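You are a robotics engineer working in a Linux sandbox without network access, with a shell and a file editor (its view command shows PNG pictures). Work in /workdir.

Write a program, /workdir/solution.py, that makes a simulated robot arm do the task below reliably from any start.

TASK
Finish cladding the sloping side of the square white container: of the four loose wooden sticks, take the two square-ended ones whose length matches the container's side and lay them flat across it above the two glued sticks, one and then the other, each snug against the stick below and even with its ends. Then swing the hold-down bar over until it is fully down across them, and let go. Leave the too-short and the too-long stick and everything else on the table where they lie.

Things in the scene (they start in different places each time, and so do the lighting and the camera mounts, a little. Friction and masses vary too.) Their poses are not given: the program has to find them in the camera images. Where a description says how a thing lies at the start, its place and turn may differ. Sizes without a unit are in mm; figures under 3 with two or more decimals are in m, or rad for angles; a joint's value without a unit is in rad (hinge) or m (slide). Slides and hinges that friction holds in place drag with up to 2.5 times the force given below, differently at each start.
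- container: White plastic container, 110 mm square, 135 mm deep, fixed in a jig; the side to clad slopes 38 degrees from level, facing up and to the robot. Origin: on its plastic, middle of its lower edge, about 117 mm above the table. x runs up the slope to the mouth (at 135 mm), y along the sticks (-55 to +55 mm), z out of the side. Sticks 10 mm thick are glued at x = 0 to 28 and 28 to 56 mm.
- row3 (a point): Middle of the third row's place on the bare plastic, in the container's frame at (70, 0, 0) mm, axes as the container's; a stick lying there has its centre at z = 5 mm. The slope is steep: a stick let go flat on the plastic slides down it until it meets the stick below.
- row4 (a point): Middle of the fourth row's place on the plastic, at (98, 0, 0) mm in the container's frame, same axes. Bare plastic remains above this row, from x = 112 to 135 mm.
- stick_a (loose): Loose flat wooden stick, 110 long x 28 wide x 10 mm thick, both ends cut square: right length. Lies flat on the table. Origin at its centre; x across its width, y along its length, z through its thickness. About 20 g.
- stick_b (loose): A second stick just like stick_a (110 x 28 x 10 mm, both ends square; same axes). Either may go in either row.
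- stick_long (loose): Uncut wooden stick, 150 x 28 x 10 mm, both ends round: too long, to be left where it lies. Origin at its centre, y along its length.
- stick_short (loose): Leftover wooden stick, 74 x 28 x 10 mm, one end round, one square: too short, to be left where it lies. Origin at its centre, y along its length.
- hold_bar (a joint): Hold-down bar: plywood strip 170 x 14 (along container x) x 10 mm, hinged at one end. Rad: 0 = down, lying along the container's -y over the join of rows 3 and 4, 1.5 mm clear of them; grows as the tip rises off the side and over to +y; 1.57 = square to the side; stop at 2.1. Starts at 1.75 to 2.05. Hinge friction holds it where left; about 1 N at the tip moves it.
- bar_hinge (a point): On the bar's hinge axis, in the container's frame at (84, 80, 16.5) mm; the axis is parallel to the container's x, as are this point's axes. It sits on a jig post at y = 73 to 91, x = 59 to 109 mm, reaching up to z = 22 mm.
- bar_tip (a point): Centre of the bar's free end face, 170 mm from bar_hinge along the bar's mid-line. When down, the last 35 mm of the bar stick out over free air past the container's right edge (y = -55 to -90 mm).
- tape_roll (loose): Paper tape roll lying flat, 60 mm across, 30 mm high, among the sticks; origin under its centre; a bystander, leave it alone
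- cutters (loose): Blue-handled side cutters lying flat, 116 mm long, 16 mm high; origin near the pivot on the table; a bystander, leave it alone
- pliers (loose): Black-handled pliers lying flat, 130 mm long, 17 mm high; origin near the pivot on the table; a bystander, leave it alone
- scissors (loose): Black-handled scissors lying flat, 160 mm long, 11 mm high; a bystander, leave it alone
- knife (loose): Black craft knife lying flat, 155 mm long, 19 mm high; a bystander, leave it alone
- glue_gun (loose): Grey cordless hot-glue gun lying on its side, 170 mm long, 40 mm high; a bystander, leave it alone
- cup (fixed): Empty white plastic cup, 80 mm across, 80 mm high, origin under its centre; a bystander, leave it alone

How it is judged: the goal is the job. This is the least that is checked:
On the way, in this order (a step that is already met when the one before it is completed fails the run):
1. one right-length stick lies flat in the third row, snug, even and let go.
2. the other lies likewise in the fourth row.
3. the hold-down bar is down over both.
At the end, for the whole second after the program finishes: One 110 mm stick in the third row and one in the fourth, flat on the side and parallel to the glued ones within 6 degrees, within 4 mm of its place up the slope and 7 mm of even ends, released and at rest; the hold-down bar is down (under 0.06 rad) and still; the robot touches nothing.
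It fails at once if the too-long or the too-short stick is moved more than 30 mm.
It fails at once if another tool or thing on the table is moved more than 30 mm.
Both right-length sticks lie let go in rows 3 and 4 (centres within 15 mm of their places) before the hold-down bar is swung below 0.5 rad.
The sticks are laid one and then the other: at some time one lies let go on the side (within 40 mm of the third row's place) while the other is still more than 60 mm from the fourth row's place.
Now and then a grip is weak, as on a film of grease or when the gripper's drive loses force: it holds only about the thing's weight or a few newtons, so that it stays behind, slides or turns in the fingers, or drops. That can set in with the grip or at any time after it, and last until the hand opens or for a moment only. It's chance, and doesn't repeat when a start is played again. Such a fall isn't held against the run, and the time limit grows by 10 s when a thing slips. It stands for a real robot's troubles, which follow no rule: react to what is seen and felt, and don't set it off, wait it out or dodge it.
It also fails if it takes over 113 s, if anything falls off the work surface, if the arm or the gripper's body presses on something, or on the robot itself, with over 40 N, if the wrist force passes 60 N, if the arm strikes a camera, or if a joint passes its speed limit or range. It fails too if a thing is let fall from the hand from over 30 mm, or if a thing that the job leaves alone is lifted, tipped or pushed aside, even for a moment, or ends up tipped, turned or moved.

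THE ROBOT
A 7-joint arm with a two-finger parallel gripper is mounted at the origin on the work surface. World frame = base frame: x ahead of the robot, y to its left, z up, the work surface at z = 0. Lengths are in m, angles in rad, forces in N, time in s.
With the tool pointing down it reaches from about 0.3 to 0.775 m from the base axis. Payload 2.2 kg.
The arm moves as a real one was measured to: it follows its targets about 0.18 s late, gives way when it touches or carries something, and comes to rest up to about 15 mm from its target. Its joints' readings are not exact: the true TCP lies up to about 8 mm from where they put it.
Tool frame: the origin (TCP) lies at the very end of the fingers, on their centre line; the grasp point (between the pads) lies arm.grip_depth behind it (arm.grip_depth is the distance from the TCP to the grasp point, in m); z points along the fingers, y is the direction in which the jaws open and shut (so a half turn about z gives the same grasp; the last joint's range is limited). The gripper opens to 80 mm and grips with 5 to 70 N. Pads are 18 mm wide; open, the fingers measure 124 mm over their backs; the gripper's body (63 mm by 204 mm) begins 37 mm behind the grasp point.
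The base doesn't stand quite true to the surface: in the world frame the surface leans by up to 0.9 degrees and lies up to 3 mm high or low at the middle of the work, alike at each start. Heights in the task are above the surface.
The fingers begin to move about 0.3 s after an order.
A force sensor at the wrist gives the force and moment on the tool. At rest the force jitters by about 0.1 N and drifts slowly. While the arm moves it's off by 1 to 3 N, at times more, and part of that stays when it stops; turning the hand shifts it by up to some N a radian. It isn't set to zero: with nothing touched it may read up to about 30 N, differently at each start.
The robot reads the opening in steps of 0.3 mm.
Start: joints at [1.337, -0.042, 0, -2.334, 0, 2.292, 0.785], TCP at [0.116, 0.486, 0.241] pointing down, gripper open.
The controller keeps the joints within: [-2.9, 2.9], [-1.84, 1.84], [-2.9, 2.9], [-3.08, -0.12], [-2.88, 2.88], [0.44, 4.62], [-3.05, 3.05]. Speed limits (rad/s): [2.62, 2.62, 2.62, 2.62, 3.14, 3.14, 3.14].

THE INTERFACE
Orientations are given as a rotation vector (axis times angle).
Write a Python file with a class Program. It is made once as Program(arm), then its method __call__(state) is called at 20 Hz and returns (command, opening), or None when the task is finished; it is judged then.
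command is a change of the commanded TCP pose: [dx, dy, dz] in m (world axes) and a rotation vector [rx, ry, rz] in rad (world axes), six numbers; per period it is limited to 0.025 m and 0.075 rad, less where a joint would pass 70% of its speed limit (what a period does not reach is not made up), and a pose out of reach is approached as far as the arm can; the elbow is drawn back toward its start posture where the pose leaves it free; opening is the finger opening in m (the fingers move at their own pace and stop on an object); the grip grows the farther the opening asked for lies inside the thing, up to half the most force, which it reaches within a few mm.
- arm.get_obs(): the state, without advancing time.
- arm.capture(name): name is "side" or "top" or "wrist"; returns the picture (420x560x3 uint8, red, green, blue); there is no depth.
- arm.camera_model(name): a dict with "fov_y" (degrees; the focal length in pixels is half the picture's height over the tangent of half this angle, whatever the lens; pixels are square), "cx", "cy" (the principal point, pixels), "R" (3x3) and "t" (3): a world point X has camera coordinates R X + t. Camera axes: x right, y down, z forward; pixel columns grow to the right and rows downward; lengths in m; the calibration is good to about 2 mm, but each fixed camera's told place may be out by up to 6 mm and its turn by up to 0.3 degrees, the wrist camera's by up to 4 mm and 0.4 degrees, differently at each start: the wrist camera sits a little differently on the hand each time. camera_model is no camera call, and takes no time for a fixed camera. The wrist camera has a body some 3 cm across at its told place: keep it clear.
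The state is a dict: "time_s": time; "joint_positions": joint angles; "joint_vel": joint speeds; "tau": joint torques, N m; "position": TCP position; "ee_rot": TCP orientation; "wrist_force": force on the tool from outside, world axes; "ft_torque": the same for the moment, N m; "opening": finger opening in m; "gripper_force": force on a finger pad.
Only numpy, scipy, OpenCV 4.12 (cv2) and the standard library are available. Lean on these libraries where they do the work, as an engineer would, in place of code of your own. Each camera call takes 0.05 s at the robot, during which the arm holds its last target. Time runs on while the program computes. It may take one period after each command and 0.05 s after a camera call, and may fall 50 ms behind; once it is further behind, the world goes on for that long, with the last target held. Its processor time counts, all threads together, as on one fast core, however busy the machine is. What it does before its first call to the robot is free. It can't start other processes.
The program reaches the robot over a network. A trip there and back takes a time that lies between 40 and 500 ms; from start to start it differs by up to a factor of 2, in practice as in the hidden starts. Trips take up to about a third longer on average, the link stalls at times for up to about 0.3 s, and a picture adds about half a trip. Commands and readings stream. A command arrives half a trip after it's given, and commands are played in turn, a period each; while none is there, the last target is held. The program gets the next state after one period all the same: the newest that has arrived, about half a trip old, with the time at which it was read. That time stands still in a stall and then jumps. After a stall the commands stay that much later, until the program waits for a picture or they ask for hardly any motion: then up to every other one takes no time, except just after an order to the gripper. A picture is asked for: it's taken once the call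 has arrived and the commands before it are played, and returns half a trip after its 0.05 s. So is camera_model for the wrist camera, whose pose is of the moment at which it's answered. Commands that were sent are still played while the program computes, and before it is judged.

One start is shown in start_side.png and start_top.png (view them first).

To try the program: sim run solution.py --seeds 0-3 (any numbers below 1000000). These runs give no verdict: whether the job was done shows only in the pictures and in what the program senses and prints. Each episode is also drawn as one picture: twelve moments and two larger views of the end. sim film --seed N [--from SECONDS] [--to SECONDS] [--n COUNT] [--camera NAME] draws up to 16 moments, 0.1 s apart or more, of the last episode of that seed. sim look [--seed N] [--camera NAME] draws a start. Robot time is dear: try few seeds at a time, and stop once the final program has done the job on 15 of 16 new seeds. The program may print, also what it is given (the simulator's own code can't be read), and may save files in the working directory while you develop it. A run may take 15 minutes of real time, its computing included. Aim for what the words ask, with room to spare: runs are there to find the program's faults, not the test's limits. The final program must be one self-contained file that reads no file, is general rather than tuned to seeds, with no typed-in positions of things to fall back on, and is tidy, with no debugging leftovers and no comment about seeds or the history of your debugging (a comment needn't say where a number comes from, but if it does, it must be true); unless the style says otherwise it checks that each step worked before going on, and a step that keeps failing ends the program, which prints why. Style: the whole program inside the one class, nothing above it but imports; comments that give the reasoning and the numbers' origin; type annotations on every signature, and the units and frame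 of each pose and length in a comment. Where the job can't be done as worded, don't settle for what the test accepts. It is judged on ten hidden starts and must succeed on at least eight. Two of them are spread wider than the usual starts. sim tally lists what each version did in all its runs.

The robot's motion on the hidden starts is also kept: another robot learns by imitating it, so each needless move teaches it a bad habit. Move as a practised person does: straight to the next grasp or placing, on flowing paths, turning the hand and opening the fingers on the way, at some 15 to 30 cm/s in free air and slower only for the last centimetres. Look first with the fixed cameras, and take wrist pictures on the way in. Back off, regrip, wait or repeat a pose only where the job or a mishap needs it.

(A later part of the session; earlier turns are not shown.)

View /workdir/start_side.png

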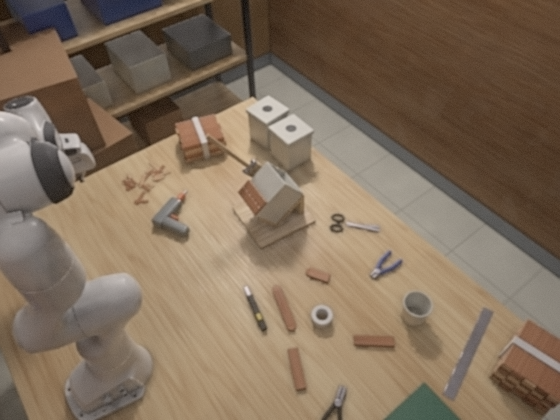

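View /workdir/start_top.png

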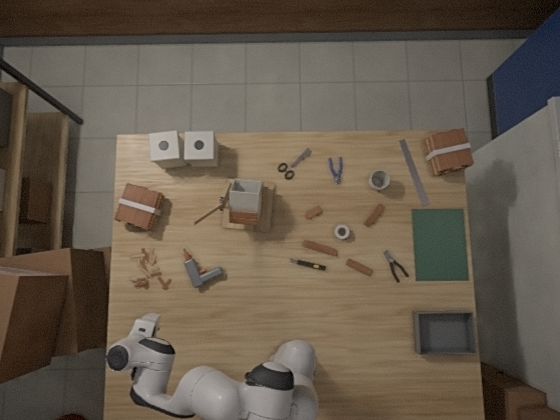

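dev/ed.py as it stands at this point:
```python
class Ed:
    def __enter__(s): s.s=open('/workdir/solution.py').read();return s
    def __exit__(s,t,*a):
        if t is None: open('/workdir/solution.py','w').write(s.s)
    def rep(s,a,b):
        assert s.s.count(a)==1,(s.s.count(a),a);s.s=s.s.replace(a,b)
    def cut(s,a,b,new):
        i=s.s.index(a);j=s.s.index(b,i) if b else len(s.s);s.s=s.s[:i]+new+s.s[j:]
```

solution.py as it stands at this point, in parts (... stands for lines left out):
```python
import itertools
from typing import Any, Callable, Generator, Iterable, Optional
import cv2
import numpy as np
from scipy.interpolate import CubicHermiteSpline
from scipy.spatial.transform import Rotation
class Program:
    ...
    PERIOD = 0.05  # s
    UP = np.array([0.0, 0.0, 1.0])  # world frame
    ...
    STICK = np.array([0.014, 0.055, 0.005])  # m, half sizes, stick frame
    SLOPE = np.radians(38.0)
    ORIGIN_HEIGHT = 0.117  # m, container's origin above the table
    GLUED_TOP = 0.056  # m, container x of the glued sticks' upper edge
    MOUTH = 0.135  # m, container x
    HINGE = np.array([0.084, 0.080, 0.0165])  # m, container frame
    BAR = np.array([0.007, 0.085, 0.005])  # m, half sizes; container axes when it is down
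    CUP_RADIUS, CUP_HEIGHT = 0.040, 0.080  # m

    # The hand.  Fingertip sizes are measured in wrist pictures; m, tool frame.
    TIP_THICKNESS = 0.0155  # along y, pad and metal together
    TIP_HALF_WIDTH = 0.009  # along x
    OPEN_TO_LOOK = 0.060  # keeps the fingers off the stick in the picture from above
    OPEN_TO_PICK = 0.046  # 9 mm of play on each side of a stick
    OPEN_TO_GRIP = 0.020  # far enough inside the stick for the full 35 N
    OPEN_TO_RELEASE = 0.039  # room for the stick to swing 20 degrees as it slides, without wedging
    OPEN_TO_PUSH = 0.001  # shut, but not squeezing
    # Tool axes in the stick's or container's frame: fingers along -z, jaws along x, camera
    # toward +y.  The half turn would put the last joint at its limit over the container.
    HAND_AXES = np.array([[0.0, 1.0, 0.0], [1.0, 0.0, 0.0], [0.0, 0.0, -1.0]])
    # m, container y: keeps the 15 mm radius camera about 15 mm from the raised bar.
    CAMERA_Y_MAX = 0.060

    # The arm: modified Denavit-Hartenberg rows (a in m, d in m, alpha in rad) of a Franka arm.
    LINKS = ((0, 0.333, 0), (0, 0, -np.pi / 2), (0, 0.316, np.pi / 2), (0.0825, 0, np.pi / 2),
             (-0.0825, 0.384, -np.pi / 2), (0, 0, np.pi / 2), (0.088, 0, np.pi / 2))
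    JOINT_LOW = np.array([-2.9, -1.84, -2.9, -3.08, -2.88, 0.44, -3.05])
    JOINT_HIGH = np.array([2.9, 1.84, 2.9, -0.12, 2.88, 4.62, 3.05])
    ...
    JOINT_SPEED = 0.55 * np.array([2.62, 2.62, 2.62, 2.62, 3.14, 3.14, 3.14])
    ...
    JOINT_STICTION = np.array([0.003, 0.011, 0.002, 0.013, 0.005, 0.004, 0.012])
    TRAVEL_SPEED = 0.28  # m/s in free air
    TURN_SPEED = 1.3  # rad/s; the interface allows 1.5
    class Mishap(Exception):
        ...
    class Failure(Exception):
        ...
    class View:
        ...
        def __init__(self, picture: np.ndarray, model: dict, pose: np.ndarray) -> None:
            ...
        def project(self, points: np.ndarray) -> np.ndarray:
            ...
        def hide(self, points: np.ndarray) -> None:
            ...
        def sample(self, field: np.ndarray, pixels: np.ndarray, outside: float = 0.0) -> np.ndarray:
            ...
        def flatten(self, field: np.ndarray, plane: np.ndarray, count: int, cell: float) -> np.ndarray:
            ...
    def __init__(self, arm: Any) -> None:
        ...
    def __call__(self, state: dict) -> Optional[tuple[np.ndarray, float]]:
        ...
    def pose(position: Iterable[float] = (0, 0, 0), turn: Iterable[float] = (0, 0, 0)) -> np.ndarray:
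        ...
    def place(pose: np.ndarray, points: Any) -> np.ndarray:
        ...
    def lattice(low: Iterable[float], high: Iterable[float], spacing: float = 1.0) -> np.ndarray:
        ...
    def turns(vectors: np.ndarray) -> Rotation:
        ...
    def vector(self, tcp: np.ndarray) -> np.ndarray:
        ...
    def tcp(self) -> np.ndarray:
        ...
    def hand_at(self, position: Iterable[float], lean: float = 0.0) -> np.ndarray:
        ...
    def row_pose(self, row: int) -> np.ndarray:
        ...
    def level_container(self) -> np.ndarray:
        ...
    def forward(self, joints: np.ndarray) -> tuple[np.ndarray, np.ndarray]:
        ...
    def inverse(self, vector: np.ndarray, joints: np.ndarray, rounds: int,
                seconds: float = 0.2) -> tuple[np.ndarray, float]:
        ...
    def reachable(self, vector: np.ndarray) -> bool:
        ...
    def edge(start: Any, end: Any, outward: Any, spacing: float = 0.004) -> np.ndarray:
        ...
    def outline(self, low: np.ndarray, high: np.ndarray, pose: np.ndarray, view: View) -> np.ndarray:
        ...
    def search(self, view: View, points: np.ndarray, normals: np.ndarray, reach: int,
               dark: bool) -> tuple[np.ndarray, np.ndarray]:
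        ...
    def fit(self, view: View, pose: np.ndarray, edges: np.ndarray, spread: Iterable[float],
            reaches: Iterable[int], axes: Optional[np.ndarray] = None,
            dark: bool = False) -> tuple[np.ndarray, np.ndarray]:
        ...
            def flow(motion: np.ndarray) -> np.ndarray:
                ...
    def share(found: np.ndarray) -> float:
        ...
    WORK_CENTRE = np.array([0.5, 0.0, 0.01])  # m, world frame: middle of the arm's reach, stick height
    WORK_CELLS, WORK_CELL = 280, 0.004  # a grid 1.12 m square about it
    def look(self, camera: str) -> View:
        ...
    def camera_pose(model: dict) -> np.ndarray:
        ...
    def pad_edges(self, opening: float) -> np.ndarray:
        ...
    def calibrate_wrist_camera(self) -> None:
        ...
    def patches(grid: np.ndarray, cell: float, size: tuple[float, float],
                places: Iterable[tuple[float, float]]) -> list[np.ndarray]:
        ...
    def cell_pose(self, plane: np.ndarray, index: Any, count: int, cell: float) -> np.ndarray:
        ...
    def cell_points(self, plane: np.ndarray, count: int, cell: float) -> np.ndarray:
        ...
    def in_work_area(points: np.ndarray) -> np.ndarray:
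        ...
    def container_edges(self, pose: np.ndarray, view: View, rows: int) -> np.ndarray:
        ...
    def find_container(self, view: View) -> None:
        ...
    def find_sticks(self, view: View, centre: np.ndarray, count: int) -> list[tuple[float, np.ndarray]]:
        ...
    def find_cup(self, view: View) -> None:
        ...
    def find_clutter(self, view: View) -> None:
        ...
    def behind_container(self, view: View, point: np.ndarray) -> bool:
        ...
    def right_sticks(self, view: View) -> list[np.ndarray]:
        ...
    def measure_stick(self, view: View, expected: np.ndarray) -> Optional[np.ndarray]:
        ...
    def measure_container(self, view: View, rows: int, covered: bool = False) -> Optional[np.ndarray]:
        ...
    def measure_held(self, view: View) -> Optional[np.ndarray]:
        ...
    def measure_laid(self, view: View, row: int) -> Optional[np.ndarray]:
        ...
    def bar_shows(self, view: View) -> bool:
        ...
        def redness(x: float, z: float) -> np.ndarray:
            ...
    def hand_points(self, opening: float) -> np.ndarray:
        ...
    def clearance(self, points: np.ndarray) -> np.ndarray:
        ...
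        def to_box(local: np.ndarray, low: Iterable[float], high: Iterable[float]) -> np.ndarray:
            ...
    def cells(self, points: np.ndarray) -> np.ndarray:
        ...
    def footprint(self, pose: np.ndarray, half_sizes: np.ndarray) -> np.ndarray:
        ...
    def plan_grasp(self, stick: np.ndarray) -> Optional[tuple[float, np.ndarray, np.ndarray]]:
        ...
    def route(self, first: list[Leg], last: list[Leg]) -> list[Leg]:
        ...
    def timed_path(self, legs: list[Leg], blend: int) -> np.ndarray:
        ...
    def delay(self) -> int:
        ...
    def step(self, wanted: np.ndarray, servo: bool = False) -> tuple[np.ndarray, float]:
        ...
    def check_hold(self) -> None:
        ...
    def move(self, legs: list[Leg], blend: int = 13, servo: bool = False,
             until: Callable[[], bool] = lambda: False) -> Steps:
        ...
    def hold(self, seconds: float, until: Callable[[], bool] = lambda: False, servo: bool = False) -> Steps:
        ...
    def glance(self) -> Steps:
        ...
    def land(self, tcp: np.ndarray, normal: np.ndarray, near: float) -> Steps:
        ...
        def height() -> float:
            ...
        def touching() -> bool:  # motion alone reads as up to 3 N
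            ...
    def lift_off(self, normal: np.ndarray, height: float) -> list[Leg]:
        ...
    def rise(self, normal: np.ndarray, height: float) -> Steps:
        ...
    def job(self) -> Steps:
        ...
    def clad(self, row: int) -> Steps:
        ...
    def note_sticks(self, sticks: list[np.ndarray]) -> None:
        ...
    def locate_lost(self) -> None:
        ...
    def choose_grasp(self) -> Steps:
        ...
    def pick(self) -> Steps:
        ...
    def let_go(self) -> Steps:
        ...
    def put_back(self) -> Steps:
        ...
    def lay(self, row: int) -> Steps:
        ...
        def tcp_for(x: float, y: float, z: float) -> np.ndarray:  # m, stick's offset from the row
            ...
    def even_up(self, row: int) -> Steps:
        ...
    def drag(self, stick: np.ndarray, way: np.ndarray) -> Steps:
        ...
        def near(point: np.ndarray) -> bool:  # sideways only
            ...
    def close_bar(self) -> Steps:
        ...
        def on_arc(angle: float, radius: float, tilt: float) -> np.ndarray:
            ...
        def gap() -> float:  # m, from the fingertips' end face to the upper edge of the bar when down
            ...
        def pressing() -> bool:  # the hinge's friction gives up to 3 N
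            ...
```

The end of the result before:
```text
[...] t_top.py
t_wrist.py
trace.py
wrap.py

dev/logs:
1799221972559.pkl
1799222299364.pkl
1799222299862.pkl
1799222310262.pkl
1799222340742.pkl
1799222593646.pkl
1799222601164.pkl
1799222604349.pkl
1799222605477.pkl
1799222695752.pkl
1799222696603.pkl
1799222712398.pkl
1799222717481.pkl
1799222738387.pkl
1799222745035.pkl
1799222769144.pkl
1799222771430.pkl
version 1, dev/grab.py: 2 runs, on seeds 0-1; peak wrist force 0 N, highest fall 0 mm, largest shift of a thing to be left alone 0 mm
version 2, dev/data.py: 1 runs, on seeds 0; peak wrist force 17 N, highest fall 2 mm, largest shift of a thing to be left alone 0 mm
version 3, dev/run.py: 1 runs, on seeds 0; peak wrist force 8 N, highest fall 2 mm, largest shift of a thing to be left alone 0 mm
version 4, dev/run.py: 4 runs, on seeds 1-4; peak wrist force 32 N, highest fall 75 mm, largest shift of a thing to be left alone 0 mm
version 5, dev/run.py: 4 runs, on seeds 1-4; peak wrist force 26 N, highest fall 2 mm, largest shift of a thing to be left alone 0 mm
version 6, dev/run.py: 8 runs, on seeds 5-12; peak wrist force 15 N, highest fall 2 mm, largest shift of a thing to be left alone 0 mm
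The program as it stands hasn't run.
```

```bash
cd /workdir && cat -n solution.py | sed -n 619,660p; cat -n solution.py | sed -n 885,1100p
```

View /workdir/start_side.png

```text
   619	
   620	    def plan_grasp(self, stick: np.ndarray) -> Optional[tuple[float, np.ndarray, np.ndarray]]:
   621	        """Cost, the stick's pose with +y toward the camera, and the TCP pose in that frame.
   622	
   623	        Leaning the wrist away from the camera, or gripping short of the middle, keeps the
   624	        camera off the raised bar at the placing.  A grip at the middle is preferred.
   625	        """
   626	        clutter = self.clutter.copy()
   627	        cv2.fillConvexPoly(clutter, self.footprint(stick, self.STICK + 0.006), 0)
   628	        plate = self.level_container() @ self.pose((0.075, 0, 0))  # the jig's base has the table's colour
   629	        cv2.fillConvexPoly(clutter, self.footprint(plate, np.array([0.105, 0.095, 0])), 1)
   630	        free = cv2.distanceTransform(1 - clutter, cv2.DIST_L2, 3) * self.WORK_CELL
   631	        hand, reach = self.hand_points(self.OPEN_TO_PICK), self.OPEN_TO_PICK / 2 + self.TIP_THICKNESS
   632	        tips = self.lattice((-0.009, -reach, 0), (0.009, reach, 0), 0.01)
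   633	        options = []
   634	        for flip, lean, offset in itertools.product((0, np.pi), np.radians((0, 8, 16, 22, 28)), np.arange(-4, 3) * 0.009):
   635	            # The fingertips' lowest corner goes right to the table, which in trials was met
   636	            # about 2 mm lower than the wrist picture put it.
   637	            grip = self.hand_at((0, offset, self.TIP_HALF_WIDTH * np.sin(lean) - 0.0015 - self.STICK[2]), lean)
   638	            excess = (grip @ self.mount)[1, 3] - self.CAMERA_Y_MAX
   639	            if excess > 0.009:
   640	                continue
   641	            offset = grip[1, 3] = offset - max(excess, 0)
   642	            turned = stick @ self.pose(turn=flip * self.UP)
   643	            tcp = turned @ grip
   644	            points = self.place(tcp, hand)
   645	            tall = self.clearance(np.array([points + height * self.UP for height in (0, 0.04, 0.08)])).min()
   646	            flat = free[tuple(self.cells(self.place(tcp, tips)).T[::-1])].min()
   647	            body = points[(points[:, 2] < 0.036) & (hand[:, 2] < -0.04)]  # low enough for the tape roll
   648	            flat = free[tuple(self.cells(body).T[::-1])].min(initial=flat)
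   649	            turning = abs(self.vector(tcp)[3] - np.pi / 2)  # the placing has about this yaw
   650	            # On the slope the fingers point nearly along the forearm, where the joints race,
   651	            # unless the lean takes them some 14 degrees out of the arm's plane.
   652	            placing = self.container @ self.pose((0.1, offset, 0)) @ self.hand_at((0, 0, 0), lean)
   653	            out_of_plane = np.cross(placing[:3, 3], placing[:3, 2])[2] / np.linalg.norm(placing[:2, 3])
   654	            cost = (0.4 * turning + 35 * abs(offset) + 2 * abs(lean - 0.2) + 20 * max(0.24 - abs(out_of_plane), 0)
   655	                    + 250 * max(0.025 - tall, 0) + 250 * max(0.012 - flat, 0))
   656	            if tall > 0.002:
   657	                options.append((cost, turned, grip))
   658	        options.sort(key=lambda option: option[0])
   659	        return next((option for option in options if self.reachable(self.vector(option[1] @ option[2]))), None)
   660	
   885	    def pick(self) -> Steps:
   886	        """Goes to a right-length stick, measures it from above and grips it."""
   887	        expected, grip = yield from self.choose_grasp()
   888	        # From 80 mm up, and back far enough for a leaning camera, the whole stick shows.
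   889	        camera = grip @ self.mount
   890	        back = min(0.2 * (0.1 - camera[1, 2]) - camera[1, 3], 0)
   891	        above, higher = (self.vector(expected @ self.pose((0, back, z)) @ grip) for z in (0.08, 0.12))
   892	        legs = [(above, 0.2)]
   893	        if np.linalg.norm((self.sent[-1] - above)[:2]) > 0.06:
   894	            legs = [(higher, self.TRAVEL_SPEED)] + legs
   895	        self.opening = self.OPEN_TO_LOOK
   896	        yield from self.move(self.route([], legs))
   897	        stick = self.measure_stick((yield from self.glance()), expected)
   898	        if stick is None:
   899	            yield from self.move([(higher + (0, 0, 0.03, 0, 0, 0), 0.15)], 7)
   900	            stick = self.measure_stick((yield from self.glance()), expected)
   901	        if stick is None:
   902	            raise self.Mishap("the wrist camera shows no right-length stick here")
   903	        shift = (stick - expected)[:2, 3]
   904	        if np.linalg.norm(shift) > (0.02 if self.drift.any() else 0.035) or stick[:3, 1] @ expected[:3, 1] < 0.97:
   905	            self.note_sticks([self.pose((*stick[:2, 3], self.STICK[2]), np.arctan2(stick[1, 0], stick[0, 0]) * self.UP)])
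   906	            raise self.Mishap("the stick has moved, so its grasp is planned anew")
   907	        if not self.drift.any():  # most of the top camera's error is the same all over the table
   908	            self.drift, self.cup = shift, self.cup + shift
   909	            self.container, *self.sticks = (self.pose((*shift, 0)) @ pose for pose in (self.container, *self.sticks))
   910	        self.source, self.opening = stick, self.OPEN_TO_PICK
   911	        if (yield from self.land(stick @ grip, self.UP, 0.005)) > 0.008:
   912	            self.note_sticks([stick])
   913	            yield from self.rise(self.UP, 0.06)
   914	            raise self.Mishap("the fingers met something above the table")
   915	        self.opening = self.OPEN_TO_GRIP  # the last millimetres go by before the fingers respond
   916	        yield from self.hold(0.4, servo=True)
   917	        yield from self.hold(1.4, lambda: self.state["opening"] < 0.031 and self.state["gripper_force"] > 15)
   918	        if not 0.024 < self.state["opening"] < 0.031 or self.state["gripper_force"] <= 15:
   919	            self.opening = self.OPEN_TO_PICK
   920	            self.note_sticks([stick])
   921	            yield from self.hold(1.5, lambda: self.state["opening"] > 0.035)
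   922	            yield from self.rise(self.UP, 0.06)
   923	            raise self.Mishap("the fingers got no firm hold")
   924	        # The jaws centre and square the stick; along it and in height it stays where it was.
   925	        local = self.place(np.linalg.inv(stick), self.state["position"])
   926	        self.held = np.linalg.inv(self.pose(np.r_[0, local[1], local[2] + 0.002] - grip[:3, 3]) @ grip)
   927	        cv2.fillConvexPoly(self.clutter, self.footprint(stick, self.STICK + 0.006), 0)
   928	
   929	    def let_go(self) -> Steps:
   930	        """Opens the fingers just enough and waits until they do."""
   931	        self.held, self.opening = None, self.OPEN_TO_RELEASE
   932	        if not (yield from self.hold(2.0, lambda: self.state["opening"] > 0.0285, True)):
   933	            raise self.Failure("the fingers don't open")
   934	
   935	    def put_back(self) -> Steps:
   936	        """Returns a badly held stick to its place on the table, which levels it."""
   937	        tcp = self.source @ np.linalg.inv(self.held)
   938	        above = self.vector(self.pose(0.07 * self.UP) @ tcp)
   939	        away = self.sent[-1] + np.r_[0.03 * self.container[:3, 2], 0, 0, 0]
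   940	        yield from self.move(self.route([(away, 0.15)], [(above + (0, 0, 0.05, 0, 0, 0), self.TRAVEL_SPEED), (above, 0.15)]))
   941	        yield from self.glance()
   942	        yield from self.land(tcp, self.UP, 0.003)
   943	        yield from self.let_go()
   944	        self.note_sticks([self.source])
   945	        yield from self.rise(self.UP, 0.06)
   946	
   947	    def lay(self, row: int) -> Steps:
   948	        """Carries the stick to the side, sets it down above its row and lets it slide home."""
   949	        # The lower finger, once opened, stays 4 mm above the row below.
   950	        gap = (self.OPEN_TO_RELEASE / 2 - self.STICK[0]) + self.TIP_THICKNESS + 0.004
   951	
   952	        def tcp_for(x: float, y: float, z: float) -> np.ndarray:  # m, stick's offset from the row
   953	            return self.container @ self.row_pose(row) @ self.pose((x, y, z)) @ np.linalg.inv(self.held)
   954	
   955	        over = [(self.vector(tcp_for(gap, -0.03, 0.07)), self.TRAVEL_SPEED), (self.vector(tcp_for(gap, -0.003, 0.052)), 0.18)]
   956	        yield from self.move(self.route(self.lift_off(self.UP, 0.06), over), 9)
   957	        view = yield from self.glance()
   958	        held = self.measure_held(view)
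   959	        if held is None:
   960	            raise self.Mishap("the stick sits askew in the fingers")
   961	        planned, self.held = self.held, held
   962	        if (np.linalg.inv(held) @ self.mount)[1, 3] > self.CAMERA_Y_MAX + 0.008 or abs((np.linalg.inv(planned) @ held)[2, 1]) > 0.25:
   963	            raise self.Mishap("the stick has slid or turned too far in the fingers")
   964	        view.hide(self.place(self.pictured @ held, self.lattice(-self.STICK - 0.001, self.STICK + 0.001)))
   965	        container = self.measure_container(view, row - 1)
   966	        if container is None:
   967	            raise self.Mishap("the wrist camera doesn't show the container where it should be")
   968	        self.container, normal = container, container[:3, 2]
   969	        # Pressing makes a leaning hand creep sideways, so it aims for barely touching, and the
   970	        # fingers get their order while the last millimetres go by.
   971	        if (yield from self.land(tcp_for(gap, 0, 0.0008), normal, 0.004)) > 0.006:
   972	            yield from self.rise(normal, 0.015)  # the lower finger stands on the row below
   973	            yield from self.land(tcp_for(gap + 0.005, 0, 0.0008), normal, 0.004)
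   974	        yield from self.let_go()
   975	
   976	    def even_up(self, row: int) -> Steps:
   977	        """Checks how the stick lies in a row and, if need be, slides it home under a fingertip."""
   978	        goal, normal = self.row_pose(row), self.container[:3, 2]
   979	        for tries_left in (3, 2, 1, 0):
   980	            if (self.state["position"] - self.container[:3, 3]) @ normal < 0.03:
   981	                yield from self.rise(normal, 0.065)
   982	            else:  # the stick was dropped on the way in
   983	                lookout = self.container @ goal @ self.hand_at((0.02, -0.01, 0.07), 0.3)
   984	                yield from self.move(self.route([], [(self.vector(lookout), self.TRAVEL_SPEED)]))
   985	            stick = self.measure_laid((yield from self.glance()), row)
   986	            if stick is None:
   987	                raise self.Mishap("no stick lies in the row")
   988	            error = stick[:3, 3] - goal[:3, 3]
   989	            if abs(error[0]) < 0.003 and abs(error[1]) < 0.005 and abs(stick[1, 0]) < 0.06:
   990	                return
   991	            if tries_left:
   992	                print(f"Row {row}: the stick is {1000 * error[0]:.0f} mm up the slope and {1000 * error[1]:.0f} mm across")
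   993	                yield from self.drag(stick, -error)
   994	        raise self.Failure(f"the stick can't be evened up in row {row}")
   995	
   996	    def drag(self, stick: np.ndarray, way: np.ndarray) -> Steps:
   997	        """Slides a stick (pose) some way (m), both in the container's frame, under the shut fingertips.
   998	
   999	        The rubber tips hold the wood better than the wood holds the plastic.
  1000	        """
  1001	        def near(point: np.ndarray) -> bool:  # sideways only
  1002	            return np.linalg.norm(((self.state["position"] - point[:3]) @ self.container[:3, :3])[:2]) < 0.0015
  1003	
  1004	        # The hand keeps its lean.  The tips go 6 mm up-slope of the middle to miss the row below.
  1005	        lean, normal = np.arcsin(self.container[:3, 1] @ self.tcp()[:3, 2]), self.container[:3, 2]
  1006	        tcp = self.hand_at((stick[0, 3] + 0.006, 0, 0.01 + self.TIP_HALF_WIDTH * abs(np.sin(lean))), lean)
  1007	        tcp[1, 3] = min(self.CAMERA_Y_MAX - (tcp @ self.mount)[1, 3] - max(way[1], 0), stick[1, 3])
  1008	        tcp, self.opening = self.container @ tcp, self.OPEN_TO_PUSH
  1009	        yield from self.land(self.pose(0.006 * normal) @ tcp, normal, 0.004)
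  1010	        yield from self.hold(2.0, lambda: near(tcp[:3, 3]), True)
  1011	        yield from self.move([(self.vector(self.pose(-0.003 * normal) @ tcp), 0.025)], 3, True)
  1012	        yield from self.hold(0.5, servo=True)
  1013	        start = self.vector(self.tcp())
  1014	        end = start + np.r_[self.container[:3, :2] @ way[:2], 0, 0, 0]
  1015	        self.wanted, self.bias = start, self.sent[-1] - start
  1016	        yield from self.move([(end, 0.03)], 5, True)
  1017	        yield from self.hold(4.0, lambda: near(end), True)
  1018	        self.opening = self.OPEN_TO_RELEASE
  1019	
  1020	    def close_bar(self) -> Steps:
  1021	        """Sets the shut fingers behind the bar's tip and pushes it round to its stop."""
  1022	        def on_arc(angle: float, radius: float, tilt: float) -> np.ndarray:
  1023	            # Hand vector, tilted toward upright, whose fingertips' leading edge is on the bar's back.
  1024	            edge = self.place(self.pose(self.HINGE, (-angle, 0, 0)), (0, -radius, self.BAR[2]))
  1025	            tcp = self.pose(edge + (-0.002, self.TIP_HALF_WIDTH, self.BAR[0] * np.tan(tilt)), (0, tilt, 0))
  1026	            return self.vector(self.container @ tcp @ self.hand_at((0, 0, 0)))
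  1027	
  1028	        def gap() -> float:  # m, from the fingertips' end face to the upper edge of the bar when down
  1029	            return float((self.place(self.container, self.HINGE + self.BAR * (1, 0, 1)) - self.state["position"]) @ self.tcp()[:3, 2])
  1030	
  1031	        def pressing() -> bool:  # the hinge's friction gives up to 3 N
  1032	            load = self.state["wrist_force"] @ normal
  1033	            if gap() > 0.08 or not unloaded:
  1034	                unloaded.append(load)
  1035	                return False
  1036	            return load - np.median(unloaded[-20:]) > (5.0 if gap() < 0.005 else 12.0)
  1037	
  1038	        # The fingers push 24 mm short of the tip and pass 35 mm beyond it.  The bar leans at
  1039	        # most 2.1 rad.  A nearly upright hand keeps the wrist bent; far out it needs more reach.
  1040	        push, clear, behind, normal = 0.146, 0.205, 2.2, self.container[:3, 2]
  1041	        tilt = next((tilt for tilt in (0.5, 0.3) if self.reachable(on_arc(behind, clear, tilt))), 0.1)
  1042	        first = (self.sent[-1] + on_arc(1.35, clear, tilt)) / 2
  1043	        first[:3] = self.place(self.container, (self.HINGE[0] + 0.01, -0.005, 0.15))
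  1044	        lead_in = [first]
  1045	        self.opening = self.OPEN_TO_PUSH
  1046	        for _ in range(3):
  1047	            unloaded: list[float] = []
  1048	            legs = [(via, self.TRAVEL_SPEED) for via in lead_in + [on_arc(a, clear, tilt) for a in (1.35, 1.75, behind)]]
  1049	            legs += [(on_arc(angle, push, tilt), 0.2) for angle in np.linspace(behind, 0.3, 13)]
  1050	            legs += [(on_arc(0.06, push, tilt), 0.12), (on_arc(-0.05, push, tilt), 0.04), (on_arc(-0.2, push, tilt), 0.012)]
  1051	            yield from self.move(legs, 9, until=pressing)
  1052	            down = (yield from self.hold(0.6, pressing)) and gap() < 0.005
  1053	            yield from self.rise(normal, 0.06)
  1054	            if self.bar_shows((yield from self.glance())) and down:
  1055	                return
  1056	            print("The bar is not down")
  1057	            lead_in = [on_arc(angle, clear, tilt) for angle in (0.4, 0.9)]
  1058	        raise self.Failure("the bar doesn't go down")
```

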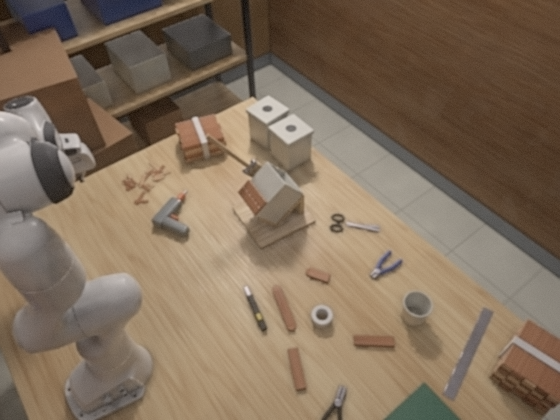

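```bash
cd /workdir && cat dev/t_sing3.py dev/off.py dev/t_top.py; cat > dev/t_q.py <<'E'
import pickle,glob,numpy as np,sys
np.set_printoptions(precision=2,suppress=True,linewidth=200)
for f in sorted(glob.glob('/workdir/dev/logs/*'))[5:]:
    log,pics=pickle.load(open(f,'rb'))
    for i in range(1,len(log)):
        a,b=log[i-1],log[i]
        if 'let_go' in a['tag'] and 'let_go' not in b['tag']:
            C=b['C'];print(f[-10:-4],'lay q',b['joint_positions'],'r %.2f'%np.hypot(*b['position'][:2]))
        if 'pick' in a['tag'] and 'lay' in b['tag']:
            j=i
            while 'land' not in log[j]['tag']: j-=1
            k=j
            while 'land' in log[k]['tag']: k-=1
            print('   pick z-want',np.array([(log[m]['position'][2]-log[m]['wanted'][2])*1e3 for m in (j,j+4,j+8,i-1,i+3)]),'Fz',np.array([log[m]['wrist_force'][2]-log[k+1]['wrist_force'][2] for m in (j,j+4,j+8,i-1,i+3)]),'z %.1f'%(a['position'][2]*1e3))
E
python dev/t_q.py
```

```text
exec(open('t_sing.py').read().split('cases=')[0])
cases=list(itertools.product((.37,.43,.5,.58),(.1,.2,.32),(-.28,0,.25)))
p.clutter=np.zeros((280,280),np.uint8);p.cup=np.array([2.,2]);B={}
def go(q,legs,b):
    p.state=dict(p.state,joint_positions=q);P=p.timed_path(legs,b);p.wanted=P[-1];return follow(q,np.vstack([P,[P[-1]]*8]))
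for x,y,w in cases:
    C=p.container=p.pose((x,y,.117),(0,0,w))@p.pose(turn=(0,-p.SLOPE,0));c,S,G=p.plan_grasp(p.pose((.52,-.2,.005),(0,0,.3)));L=np.arcsin(G[1,2]);off=G[1,3]
    v0=p.vector(S@p.pose((0,0,.07))@G);g=p.home.copy();g[0]=-.35;g[6]=-1.3;q,_=p.inverse(v0,g,30);p.wanted=v0
    on=lambda z:p.vector(C@p.hand_at((.12,off,z),L))
    Q=go(q,p.route([],[(on(.07),.28),(on(.055),.18)]),13);Q=np.vstack([Q,go(Q[-1],[(on(.003),.07)],7)]);Q=np.vstack([Q,follow(Q[-1],np.array([on(.003)]*10))]);Q=np.vstack([Q,go(Q[-1],[(on(.07),.15)],9)])
    t='%.2f %.2f %5.2f lean %2d off %3d'%(x,y,w,round(np.degrees(L)),off*1e3)+' | v%.1f q3 %.1f rm%.2f tr%4.1f'%tuple(stat(Q)[:4])
    for tau,l2 in((0,0),(10,0),(20,0)):
        def arc(a,r=.146):
            e=p.place(p.pose(p.HINGE,(-a,0,0)),(0,-r,.005));return p.vector(C@p.pose(e+(0,.009,0),(0,np.radians(38-tau),0))@p.hand_at((0,0,0),np.radians(l2)))
        p.wanted=on(.07);a=arc(1.35,.205);m=(a+on(.07))/2;m[:3]=p.place(C,(.09,0,.15))
        vs=[(m,.28)]+[(arc(a,.205),.28) for a in(1.35,1.75,2.2)]+[(arc(a),.18) for a in np.linspace(2.22,0,12)]
        R=go(Q[-1],vs,9);t+=' | v%.1f q3 %.1f rm%.2f tr%4.1f T%.1f'%(*stat(R)[:4],len(R)*.05)
    print(t)
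import sys,pickle,glob,time,cv2,numpy as np
sys.path.insert(0,'/workdir')
from solution import Program
np.set_printoptions(precision=1,suppress=True,linewidth=200,floatmode='fixed')
d=pickle.load(open(sorted(glob.glob('/workdir/dev/g_*.pkl'))[0],'rb'))
class Arm:
    def __init__(s,seed):s.seed=seed
    def get_obs(s):return d['st']
    def capture(s,n):return cv2.imread(f'/workdir/dev/l_{s.seed}_{n}.png')[...,::-1].copy()
    def camera_model(s,n):return d[n][1]
def make(seed):
    p=Program(Arm(seed));p.state=d['st'];p.home=p.state['joint_positions'];p.flange=np.linalg.inv(p.forward(p.home)[0])@p.tcp();p.wanted=p.vector(p.tcp());p.sent=[p.wanted];return p
def dots(im,v,X,f=None,k=1):
    for i,u in enumerate(v.project(X)):
        c=(0,255,0) if f is None or f[i]==1 else (0,0,255) if f[i]==0 else (255,0,0)
        cv2.circle(im,tuple(np.int32(((u+.5)*k-.5)*16)),16,c,-1,16,4)
from off import *
ims=[]
for s in range(60):
    p=make(s);p.calibrate_wrist_camera();t=time.process_time();v=p.look('top');p.find_container(v);p.find_cup(v);p.find_clutter(v)
    L=[round(l*1e3) for l,T in p.find_sticks(v,p.WORK_CENTRE,380) if not p.behind_container(v,T[:3,3])and p.in_work_area(T[:3,3])];p.survey(v,0);t1=time.process_time()
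    im=p.arm.capture('top')[...,::-1].copy();txt=''
    for T in p.sticks:
        cv2.polylines(im,[cv2.convexHull(np.int32(v.project(p.place(T,p.lattice(-p.STICK,p.STICK)))))],1,(0,255,0))
        pl=p.plan_grasp(T)
        if pl:
            c,S,g=pl;txt+=' [c %.1f off %d lean %d yaw %d]'%(c,g[1,3]*1e3,np.degrees(np.arcsin(g[1,2])),np.degrees(p.vector(S@g)[3]))
            t2=time.process_time();legs=p.route([],[(p.vector(S@p.pose((0,0,.11))@g),.28)]);P=p.timed_path(legs,13);txt+=' z%.2f T%.1f cl%d (%.2f)'%(P[:,2].max(),len(P)*.05,1e3*p.clearance(P[:,None,:3]+p.hand_points(.05)@p.turns(P).as_matrix().transpose(0,2,1)).min(),time.process_time()-t2)
        else: txt+=' NOPLAN %s'%(T[:2,3]*100)
    cv2.polylines(im,[cv2.convexHull(np.int32(v.project(p.place(p.container,p.lattice((0,-.055,0),(.135,.055,0))))))],1,(255,0,0))
    for c in [p.cup]: cv2.circle(im,tuple(np.int32(v.project(np.r_[c,.08]))),11,(0,0,255))
    print(s,sorted(L),'%.2f'%(t1-t),txt);ims.append(im[130:310,190:430])
cv2.imwrite('b.png',np.vstack([np.hstack(ims[i:i+8]) for i in range(0,56,8)]));cv2.imwrite('c.png',cv2.resize(p.clutter.T[::-1,::-1]*255,None,fx=3,fy=3))
   pick z-want [ 5.16  3.47  1.93  0.51 -1.97] Fz [0.81 0.99 0.69 0.83 5.13] z 5.6
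593646 lay q [ 0.14  0.47  0.35 -1.96  1.45  2.9  -2.15] r 0.69
   pick z-want [ 5.02  3.11  1.17  0.51 -2.97] Fz [0.83 0.73 0.65 0.84 0.91] z 8.0
593646 lay q [-0.04  0.51  0.56 -1.98  0.84  3.12 -1.63] r 0.71
   pick z-want [ 5.31  3.73  1.96  1.27 -1.38] Fz [0.45 0.36 0.32 0.68 4.75] z 4.6
601164 lay q [-1.73 -0.45  2.11 -2.45 -0.35  3.33  0.29] r 0.59
   pick z-want [ 5.04  2.42  2.01  1.46 -4.05] Fz [-0.32 -0.19 -0.12 -0.04  0.1 ] z 3.8
601164 lay q [-1.42 -0.8   1.89 -2.27  1.71  2.84 -1.42] r 0.59
   pick z-want [ 6.07  2.93  1.69  0.46 -2.04] Fz [-0.58 -0.88 -0.85 -0.89 -0.86] z 13.3
604349 lay q [-0.72  0.57  0.87 -2.3   0.    3.41 -0.85] r 0.65
   pick z-want [ 5.48  1.97  0.39  0.86 -9.06] Fz [1.67 1.43 1.63 2.42 2.16] z 7.4
604349 lay q [-0.04  0.37  0.25 -2.03  1.67  2.99 -2.19] r 0.66
   pick z-want [ 5.24  3.21  1.44  0.6  -0.87] Fz [1.44 1.36 1.05 2.54 7.66] z 1.6
605477 lay q [ 0.1   0.27  0.11 -2.2   1.69  2.88 -2.36] r 0.61
   pick z-want [5.22 3.29 2.54 1.44 1.85] Fz [ 0.07  0.19 -0.1  -0.07  1.1 ] z 4.3
   pick z-want [5.48 2.73 1.31 0.24 0.99] Fz [0.08 0.66 0.28 0.18 1.29] z 2.6
605477 lay q [ 0.37  0.28 -0.19 -2.16  1.59  2.77 -2.22] r 0.63
   pick z-want [6.11 1.6  0.71 0.77 1.71] Fz [ 0.98  0.64 10.43  2.38 10.8 ] z -0.2
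695752 lay q [ 0.79  0.4  -0.64 -2.19 -0.98  3.17  0.63] r 0.64
   pick z-want [ 5.42  3.18  2.5   1.36 -1.01] Fz [0.91 0.53 0.67 0.68 5.32] z 3.8
695752 lay q [ 0.46  0.36 -0.3  -2.11 -1.07  3.06  0.58] r 0.66
   pick z-want [ 5.7   3.62  2.67  0.65 -2.44] Fz [1.38 1.3  1.01 1.35 3.14] z 4.8
696603 lay q [-1.63 -0.41  1.88 -2.58 -0.52  3.36  0.24] r 0.55
   pick z-want [ 5.13  4.05  3.01  0.73 -0.67] Fz [0.33 0.39 0.48 0.42 3.92] z 5.1
696603 lay q [-0.07  0.14  0.27 -2.35 -1.55  2.94  0.99] r 0.57
   pick z-want [ 5.46  3.12  1.41  0.16 -2.98] Fz [-1.35 -1.47 -1.54 -1.44 -0.09] z 4.6
712398 lay q [ 0.23  0.22  0.09 -2.28 -1.55  2.9   1.05] r 0.59
   pick z-want [ 5.04  3.18  2.35  1.37 -1.5 ] Fz [1.97 1.64 1.71 2.02 2.28] z 6.8
712398 lay q [ 0.29  0.21  0.02 -2.26 -1.38  2.91  0.87] r 0.60
   pick z-want [ 5.35  3.83  2.1   0.55 -0.05] Fz [-0.98 -0.59 -0.94 -1.17  5.67] z 4.3
717481 lay q [ 0.53  0.3  -0.26 -2.18 -1.32  2.99  0.87] r 0.63
   pick z-want [ 6.01  2.87  1.97  0.77 -2.31] Fz [0.81 0.54 0.98 1.15 1.12] z 5.1
   pick z-want [ 5.02  3.62  1.85  1.06 -2.3 ] Fz [0.69 0.68 0.89 0.94 1.08] z 7.0
717481 lay q [ 0.28  0.3  -0.03 -2.14 -1.27  2.94  0.78] r 0.64
   pick z-want [5.02 3.09 2.67 2.58 0.83] Fz [1.54 1.03 7.35 2.56 7.69] z 2.9
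738387 lay q [-1.17 -0.51  1.58 -2.69 -0.5   3.19  0.47] r 0.50
   pick z-want [5.02 3.95 1.75 0.45 0.53] Fz [0.03 0.67 0.39 1.53 0.76] z 1.1
738387 lay q [-1.23 -0.43  1.59 -2.65 -0.45  3.21  0.33] r 0.52
   pick z-want [ 5.3   3.64  1.87  0.52 -2.02] Fz [ 0.11 -0.29  0.05 -0.04  4.01] z 5.4
745035 lay q [ 0.25  0.31  0.15 -2.15  1.73  2.84 -2.35] r 0.63
   pick z-want [ 5.79  3.21  0.77  0.18 -2.07] Fz [ 0.51  0.53  0.19  0.42 -0.06] z 9.4
745035 lay q [-0.6   0.54  1.02 -2.25  0.55  3.28 -1.45] r 0.65
   pick z-want [ 5.17  1.83  0.55  0.23 -1.08] Fz [0.08 1.3  0.4  0.91 6.24] z 4.9
769144 lay q [ 0.63  0.37 -0.29 -2.1  -1.27  3.04  0.96] r 0.65
   pick z-want [ 5.51  3.46  1.24  1.04 -3.29] Fz [1.41 0.66 0.94 1.29 2.  ] z 8.7
769144 lay q [ 0.61  0.35 -0.25 -2.08 -1.06  2.87  0.73] r 0.66
   pick z-want [ 5.43  3.9   1.76  0.4  -3.01] Fz [-0.4  -0.39 -0.36 -0.17  0.5 ] z 6.5
771430 lay q [-0.08  0.13  0.23 -2.4  -1.66  2.9   1.16] r 0.54
   pick z-want [ 5.14  3.48  2.91  1.   -2.86] Fz [1.14 0.92 1.   0.86 0.86] z 6.4
771430 lay q [-0.21  0.15  0.31 -2.35 -1.61  2.95  1.04] r 0.56
```

```bash
cd /workdir && cp solution.py dev/v_deep.py && cat > dev/e1.py <<'E'
import sys; sys.path.insert(0,'dev')
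from ed import Ed
with Ed() as e:
    e.rep('''    OPEN_TO_RELEASE = 0.039  # room for the stick to swing 20 degrees as it slides, without wedging
''','''    OPEN_TO_RELEASE = 0.044  # the lower finger ends up clear of the stick, over the row below
''')
    e.rep('''    # Tool axes in the stick's''','''    BITE = 0.006  # how far down a stick's sides the fingertips reach
    # A stick is set down upper edge first, at this angle to the side.  The lower finger is
    # then above the row below, and the opened upper one just off the plastic.
    LAY_TILT = np.radians(11.0)
    # Tool axes in the stick's''')
    e.rep('''np.radians((0, 8, 16, 22, 28)), np.arange(-4, 3) * 0.009):
            # The fingertips' lowest corner goes right to the table, which in trials was met
            # about 2 mm lower than the wrist picture put it.
            grip = self.hand_at((0, offset, self.TIP_HALF_WIDTH * np.sin(lean) - 0.0015 - self.STICK[2]), lean)
''','''np.radians((0, 8, 16)), np.arange(-4, 3) * 0.009):
            grip = self.hand_at((0, offset, self.STICK[2] - self.BITE + self.TIP_HALF_WIDTH * np.sin(lean)), lean)
''')
    e.rep('''self.pose((0.1, offset, 0)) @ self.hand_at((0, 0, 0), lean)''','''self.pose((0.09, offset, 0), (0, self.LAY_TILT, 0)) @ self.hand_at((0, 0, 0), lean)''')
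    e.rep('''        if (yield from self.land(stick @ grip, self.UP, 0.005)) > 0.008:''','''        # In trials the table was met about 2 mm lower than the wrist picture put it, and the
        # arm was still about 1 mm above its goal when the fingers shut.
        if (yield from self.land(self.pose(-0.0025 * self.UP) @ stick @ grip, self.UP, 0.004)) > 0.007:''')
    e.cut('    def lay(self, row','    def even_up','''    def laying(self, row: int, x: float, y: float, z: float) -> np.ndarray:
        """TCP pose that holds the stick tilted over a row, offset by some m along the container's axes.

        At no offset the stick touches the row below, and it or the lower finger just touches down.
        """
        stick = self.row_pose(row) @ self.pose(turn=(0, self.LAY_TILT, 0))
        tcp = stick @ np.linalg.inv(self.held)
        tip = [(side * self.TIP_HALF_WIDTH, -self.STICK[0], 0) for side in (-1, 1)]
        lowest = min(self.place(stick, self.lattice(-self.STICK, self.STICK))[:, 2].min(),
                     self.place(tcp, tip)[:, 2].min() - 2 * self.STICK[2])
        return self.container @ self.pose((x, y, z - lowest)) @ tcp

    def lay(self, row: int) -> Steps:
        """Carries the stick to the side, sets it down just above its row and lets it slide home."""
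        # Held 20 mm up the slope, the stick doesn't hide the row below from the camera.
        over = [(self.vector(self.laying(row, 0.025, -0.03, 0.065)), self.TRAVEL_SPEED),
                (self.vector(self.laying(row, 0.022, -0.003, 0.047)), 0.18)]
        yield from self.move(self.route(self.lift_off(self.UP, 0.06), over), 9)
        view = yield from self.glance()
        held = self.measure_held(view)
        if held is None:
            raise self.Mishap("the stick sits askew in the fingers")
        planned, self.held = self.held, held
        if (np.linalg.inv(held) @ self.mount)[1, 3] > self.CAMERA_Y_MAX + 0.008 or abs((np.linalg.inv(planned) @ held)[2, 1]) > 0.25:
            raise self.Mishap("the stick has slid or turned too far in the fingers")
        view.hide(self.place(self.pictured @ held, self.lattice(-self.STICK - 0.001, self.STICK + 0.001)))
        container = self.measure_container(view, row - 1)
        if container is None:
            raise self.Mishap("the wrist camera doesn't show the container where it should be")
        self.container = container
        # 4 mm of room to the row below covers the arm's error.  It aims for not quite touching,
        # and the fingers get their order while the last millimetres go by.
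        approach = (container @ self.pose(turn=(0, self.LAY_TILT, 0)))[:3, 2]
        if (yield from self.land(self.laying(row, 0.004, 0, 0.0005), approach, 0.003)) > 0.007:
            raise self.Mishap("the stick met something above its row")
        yield from self.let_go()

''')
E
python dev/e1.py && cd dev && cat t_sing.py | head -30
```

```text
from off import *
import itertools
p=make(0);p.calibrate_wrist_camera();np.set_printoptions(precision=2)
LIM=np.array([2.62,2.62,2.62,2.62,3.14,3.14,3.14])
def follow(q,P):
    Q=[q]
    for v,goal in zip(P,p.turns(P).as_matrix()):
        for it in range(2):
            T,J=p.forward(q);e=np.r_[v[:3]-T[:3,3],cv2.Rodrigues(goal@T[:3,:3].T)[0].ravel()];S=J.T@np.linalg.inv(J@J.T+1e-5*np.eye(6))
            pull=.045*(p.home-q)*np.eye(7)[2]*(it==0);q=q+pull+S@(e-J@pull)
        Q.append(q)
    return np.array(Q)
def line(vs,sp=.22):
    return np.vstack([np.linspace(a,b,int(max(np.linalg.norm((b-a)[:3])/sp,np.linalg.norm((b-a)[3:])/1.2)/.05)+2)[1:] for a,b in zip(vs,vs[1:])])
def stat(Q): return [(abs(np.diff(Q,axis=0))/.05/LIM).max(),abs(Q[:,2]).max(),np.minimum(Q-p.JOINT_LOW,p.JOINT_HIGH-Q).min(),abs(np.diff(Q,axis=0)).sum(),abs(Q[:,4]).max()]
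cases=list(itertools.product((.36,.43,.5,.59),(.08,.2,.32),(-.3,0,.3)))
for lean,off in((0,-.027),(8,-.012),(15,0),(22,0)):
  A=[];B={}
  for x,y,w in cases:
    C=p.pose((x,y,.117),(0,0,w))@p.pose(turn=(0,-p.SLOPE,0));L=np.radians(lean)
    v0=p.vector(p.pose((.52,-.2,.1),(0,0,.3))@p.hand_at((0,0,0),L));g=p.home.copy();g[0]=-.35;g[6]=-1.3;q,_=p.inverse(v0,g,30)
    on=lambda z:p.vector(C@p.hand_at((.12,off,z),L))
    P=np.vstack([line([v0,on(.09),on(.055)]),[on(.055)]*10,line([on(.055),on(.003)],.06),[on(.003)]*20,line([on(.003),on(.07)],.15),[on(.07)]*8])
    Q=follow(q,P);A.append(stat(Q))
    if lean==15:
      for tau,l2 in((0,0),(10,0),(20,0),(38,0),(15,10),(15,-10)):
        def arc(a,r=.146):
            e=p.place(p.pose(p.HINGE,(-a,0,0)),(0,-r,.005));return p.vector(C@p.pose(e+(0,.009,0),(0,np.radians(38-tau),0))@p.hand_at((0,0,0),np.radians(l2)))
        vs=[on(.07),arc(1.2,.19)]+[arc(a,.205) for a in(1.35,1.75,2.2)]+[arc(a) for a in np.linspace(2.22,0,12)]
        B.setdefault((tau,l2),[]).append(stat(follow(Q[-1],np.vstack([line(vs),[vs[-1]]*15]))))
```

```bash
cd /workdir/dev && cat > t_sing4.py <<'E'
exec(open('t_sing.py').read().split('cases=')[0])
cases=list(itertools.product((.37,.43,.5,.58),(.1,.2,.32),(-.28,0,.25)))
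p.clutter=np.zeros((280,280),np.uint8);p.cup=np.array([2.,2]);B={}
def go(q,legs,b):
    p.state=dict(p.state,joint_positions=q);P=p.timed_path(legs,b);p.wanted=P[-1];return follow(q,np.vstack([P,[P[-1]]*8]))
for x,y,w in cases:
    C=p.container=p.pose((x,y,.117),(0,0,w))@p.pose(turn=(0,-p.SLOPE,0));p.held=None;c,S,G=p.plan_grasp(p.pose((.52,-.2,.005),(0,0,.3)));L=np.arcsin(G[1,2]);off=G[1,3]
    t='%.2f %.2f %5.2f lean %2d off %3d'%(x,y,w,round(np.degrees(L)),off*1e3)
    for L,off in((0,-.021),(.14,-.008),(.28,0)):
        G=p.hand_at((0,off,0),L);p.held=np.linalg.inv(G)
        v0=p.vector(S@p.pose((0,0,.07))@G);g=p.home.copy();g[0]=-.35;g[6]=-1.3;q,_=p.inverse(v0,g,30);p.wanted=v0
        on=lambda z:p.vector(p.laying(4,z*.4,0,z))
        Q=go(q,p.route([],[(on(.07),.28),(on(.055),.18)]),13);Q=np.vstack([Q,go(Q[-1],[(on(.003),.07)],7)]);Q=np.vstack([Q,follow(Q[-1],np.array([on(.003)]*10))]);q6=Q[-1,5];Q=np.vstack([Q,go(Q[-1],[(on(.07),.15)],9)])
        t+=' | v%.1f q3 %.1f rm%.2f tr%4.1f'%tuple(stat(Q)[:4])+' q6 %.2f'%q6
    print(t)
E
python t_sing4.py
```

```text
0.37 0.10 -0.28 lean  0 off -22 | v0.3 q3 0.5 rm0.21 tr12.9 q6 3.01 | v0.4 q3 0.5 rm0.18 tr11.8 q6 3.20 | v0.5 q3 0.6 rm0.16 tr12.8 q6 3.30
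0.37 0.10  0.00 lean 16 off   0 | v0.4 q3 0.5 rm0.21 tr13.2 q6 3.14 | v0.4 q3 0.6 rm0.20 tr12.4 q6 3.21 | v0.5 q3 0.5 rm0.22 tr14.6 q6 3.07
0.37 0.10  0.25 lean 16 off   0 | v0.3 q3 0.5 rm0.22 tr10.8 q6 3.18 | v0.4 q3 0.5 rm0.23 tr14.2 q6 3.08 | v0.3 q3 0.5 rm0.27 tr12.4 q6 2.90
0.37 0.20 -0.28 lean  0 off -22 | v0.3 q3 0.6 rm0.33 tr11.5 q6 2.84 | v0.4 q3 0.6 rm0.29 tr13.2 q6 3.03 | v0.5 q3 0.9 rm0.25 tr12.6 q6 3.28
0.37 0.20  0.00 lean  0 off -22 | v0.3 q3 0.5 rm0.32 tr12.3 q6 2.99 | v0.4 q3 0.6 rm0.29 tr12.5 q6 3.17 | v0.6 q3 0.6 rm0.29 tr15.1 q6 3.17
0.37 0.20  0.25 lean 16 off   0 | v0.4 q3 0.5 rm0.32 tr12.1 q6 3.11 | v0.4 q3 0.5 rm0.31 tr12.0 q6 3.16 | v0.4 q3 0.5 rm0.34 tr12.6 q6 3.02
0.37 0.32 -0.28 lean  8 off  -9 | v0.3 q3 0.6 rm0.35 tr10.6 q6 2.66 | v0.3 q3 0.7 rm0.33 tr11.3 q6 2.84 | v0.4 q3 0.7 rm0.32 tr13.4 q6 3.01
0.37 0.32  0.00 lean  0 off -22 | v0.3 q3 0.6 rm0.35 tr10.8 q6 2.82 | v0.3 q3 0.6 rm0.35 tr11.7 q6 2.99 | v0.6 q3 0.6 rm0.36 tr13.2 q6 3.18
0.37 0.32  0.25 lean  0 off -22 | v0.3 q3 0.7 rm0.27 tr13.9 q6 2.95 | v0.3 q3 0.7 rm0.27 tr13.8 q6 3.12 | v0.4 q3 0.7 rm0.37 tr14.0 q6 3.13
0.43 0.10 -0.28 lean  0 off -22 | v0.3 q3 0.5 rm0.38 tr11.5 q6 2.96 | v0.4 q3 0.5 rm0.36 tr11.9 q6 3.14 | v0.6 q3 0.5 rm0.34 tr14.3 q6 3.17
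0.43 0.10  0.00 lean 16 off   0 | v0.3 q3 0.5 rm0.33 tr11.8 q6 3.10 | v0.4 q3 0.5 rm0.33 tr12.3 q6 3.13 | v0.4 q3 0.5 rm0.39 tr12.3 q6 3.00
0.43 0.10  0.25 lean 16 off   0 | v0.3 q3 0.5 rm0.33 tr10.9 q6 3.13 | v0.3 q3 0.5 rm0.34 tr12.3 q6 3.00 | v0.4 q3 0.5 rm0.40 tr11.1 q6 2.84
0.43 0.20 -0.28 lean  0 off -22 | v0.3 q3 0.5 rm0.37 tr10.6 q6 2.83 | v0.3 q3 0.6 rm0.37 tr11.5 q6 3.01 | v0.6 q3 0.6 rm0.36 tr13.4 q6 3.19
0.43 0.20  0.00 lean  0 off -22 | v0.3 q3 0.5 rm0.39 tr10.9 q6 2.97 | v0.3 q3 0.5 rm0.40 tr10.4 q6 3.14 | v0.5 q3 0.6 rm0.38 tr12.2 q6 3.12
0.43 0.20  0.25 lean 16 off   0 | v0.3 q3 0.5 rm0.35 tr10.9 q6 3.09 | v0.3 q3 0.5 rm0.41 tr10.7 q6 3.09 | v0.4 q3 0.5 rm0.39 tr11.0 q6 2.96
0.43 0.32 -0.28 lean  8 off  -9 | v0.3 q3 0.6 rm0.38 tr 9.7 q6 2.67 | v0.3 q3 0.6 rm0.38 tr10.5 q6 2.84 | v0.4 q3 0.7 rm0.37 tr11.9 q6 3.03
0.43 0.32  0.00 lean  0 off -22 | v0.3 q3 0.6 rm0.40 tr10.1 q6 2.82 | v0.3 q3 0.6 rm0.40 tr10.5 q6 2.99 | v0.3 q3 0.6 rm0.40 tr10.0 q6 3.17
0.43 0.32  0.25 lean 16 off   0 | v0.3 q3 0.5 rm0.40 tr10.0 q6 2.94 | v0.3 q3 0.6 rm0.41 tr 9.3 q6 3.08 | v0.3 q3 0.6 rm0.42 tr10.7 q6 3.08
0.50 0.10 -0.28 lean  0 off -22 | v0.3 q3 0.5 rm0.43 tr10.1 q6 2.93 | v0.3 q3 0.5 rm0.43 tr 9.8 q6 3.09 | v0.3 q3 0.5 rm0.43 tr11.5 q6 3.13
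0.50 0.10  0.00 lean 16 off   0 | v0.3 q3 0.5 rm0.37 tr10.3 q6 3.05 | v0.3 q3 0.5 rm0.38 tr10.8 q6 3.07 | v0.3 q3 0.5 rm0.44 tr10.7 q6 2.95
0.50 0.10  0.25 lean 16 off   0 | v0.3 q3 0.5 rm0.38 tr10.1 q6 3.06 | v0.3 q3 0.5 rm0.38 tr11.0 q6 2.95 | v0.3 q3 0.4 rm0.46 tr 9.9 q6 2.79
0.50 0.20 -0.28 lean  0 off -22 | v0.3 q3 0.5 rm0.43 tr 9.7 q6 2.81 | v0.3 q3 0.5 rm0.42 tr10.1 q6 2.98 | v0.3 q3 0.6 rm0.42 tr 9.7 q6 3.17
0.50 0.20  0.00 lean 16 off   0 | v0.3 q3 0.5 rm0.45 tr 9.7 q6 2.95 | v0.3 q3 0.5 rm0.45 tr 8.8 q6 3.08 | v0.3 q3 0.5 rm0.44 tr10.5 q6 3.06
0.50 0.20  0.25 lean 16 off   0 | v0.2 q3 0.5 rm0.39 tr 9.6 q6 3.04 | v0.3 q3 0.5 rm0.40 tr10.3 q6 3.02 | v0.3 q3 0.5 rm0.47 tr10.2 q6 2.90
0.50 0.32 -0.28 lean  8 off  -9 | v0.3 q3 0.6 rm0.36 tr10.1 q6 2.66 | v0.3 q3 0.6 rm0.41 tr 9.5 q6 2.83 | v0.3 q3 0.6 rm0.41 tr10.3 q6 3.02
0.50 0.32  0.00 lean  0 off -22 | v0.2 q3 0.5 rm0.45 tr 9.3 q6 2.80 | v0.3 q3 0.6 rm0.45 tr 9.4 q6 2.96 | v0.3 q3 0.6 rm0.46 tr 9.0 q6 3.09
0.50 0.32  0.25 lean 16 off   0 | v0.2 q3 0.5 rm0.45 tr 9.0 q6 2.91 | v0.2 q3 0.5 rm0.46 tr 8.6 q6 3.00 | v0.3 q3 0.5 rm0.47 tr 9.7 q6 3.00
0.58 0.10 -0.28 lean  0 off -22 | v0.3 q3 0.4 rm0.50 tr 9.0 q6 2.87 | v0.3 q3 0.5 rm0.50 tr 8.5 q6 3.00 | v0.3 q3 0.5 rm0.50 tr 9.4 q6 3.06
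0.58 0.10  0.00 lean 16 off   0 | v0.3 q3 0.5 rm0.43 tr 9.4 q6 2.96 | v0.3 q3 0.5 rm0.43 tr 9.8 q6 2.98 | v0.3 q3 0.5 rm0.43 tr10.7 q6 2.89
0.58 0.10  0.25 lean 16 off   0 | v0.2 q3 0.5 rm0.43 tr 9.5 q6 2.96 | v0.3 q3 0.5 rm0.44 tr10.1 q6 2.87 | v0.3 q3 0.5 rm0.45 tr10.3 q6 2.73
0.58 0.20 -0.28 lean  0 off -22 | v0.2 q3 0.5 rm0.49 tr 8.8 q6 2.76 | v0.3 q3 0.5 rm0.49 tr 8.9 q6 2.92 | v0.3 q3 0.5 rm0.47 tr 8.5 q6 3.07
0.58 0.20  0.00 lean 16 off   0 | v0.2 q3 0.5 rm0.51 tr 8.7 q6 2.88 | v0.2 q3 0.5 rm0.52 tr 8.3 q6 2.97 | v0.3 q3 0.5 rm0.52 tr 9.4 q6 2.98
0.58 0.20  0.25 lean 16 off   0 | v0.2 q3 0.5 rm0.44 tr 9.1 q6 2.94 | v0.2 q3 0.5 rm0.45 tr 9.7 q6 2.92 | v0.3 q3 0.5 rm0.54 tr 9.3 q6 2.82
0.58 0.32 -0.28 lean  0 off -22 | v0.3 q3 0.5 rm0.36 tr 9.4 q6 2.61 | v0.3 q3 0.5 rm0.46 tr 8.6 q6 2.78 | v0.4 q3 0.5 rm0.46 tr 9.1 q6 2.96
0.58 0.32  0.00 lean  0 off -22 | v0.2 q3 0.5 rm0.51 tr 8.6 q6 2.74 | v0.3 q3 0.5 rm0.51 tr 8.6 q6 2.88 | v0.3 q3 0.5 rm0.52 tr 8.8 q6 2.97
0.58 0.32  0.25 lean 16 off   0 | v0.2 q3 0.5 rm0.53 tr 8.6 q6 2.83 | v0.2 q3 0.5 rm0.54 tr 8.5 q6 2.89 | v0.3 q3 0.5 rm0.54 tr 9.1 q6 2.88
```

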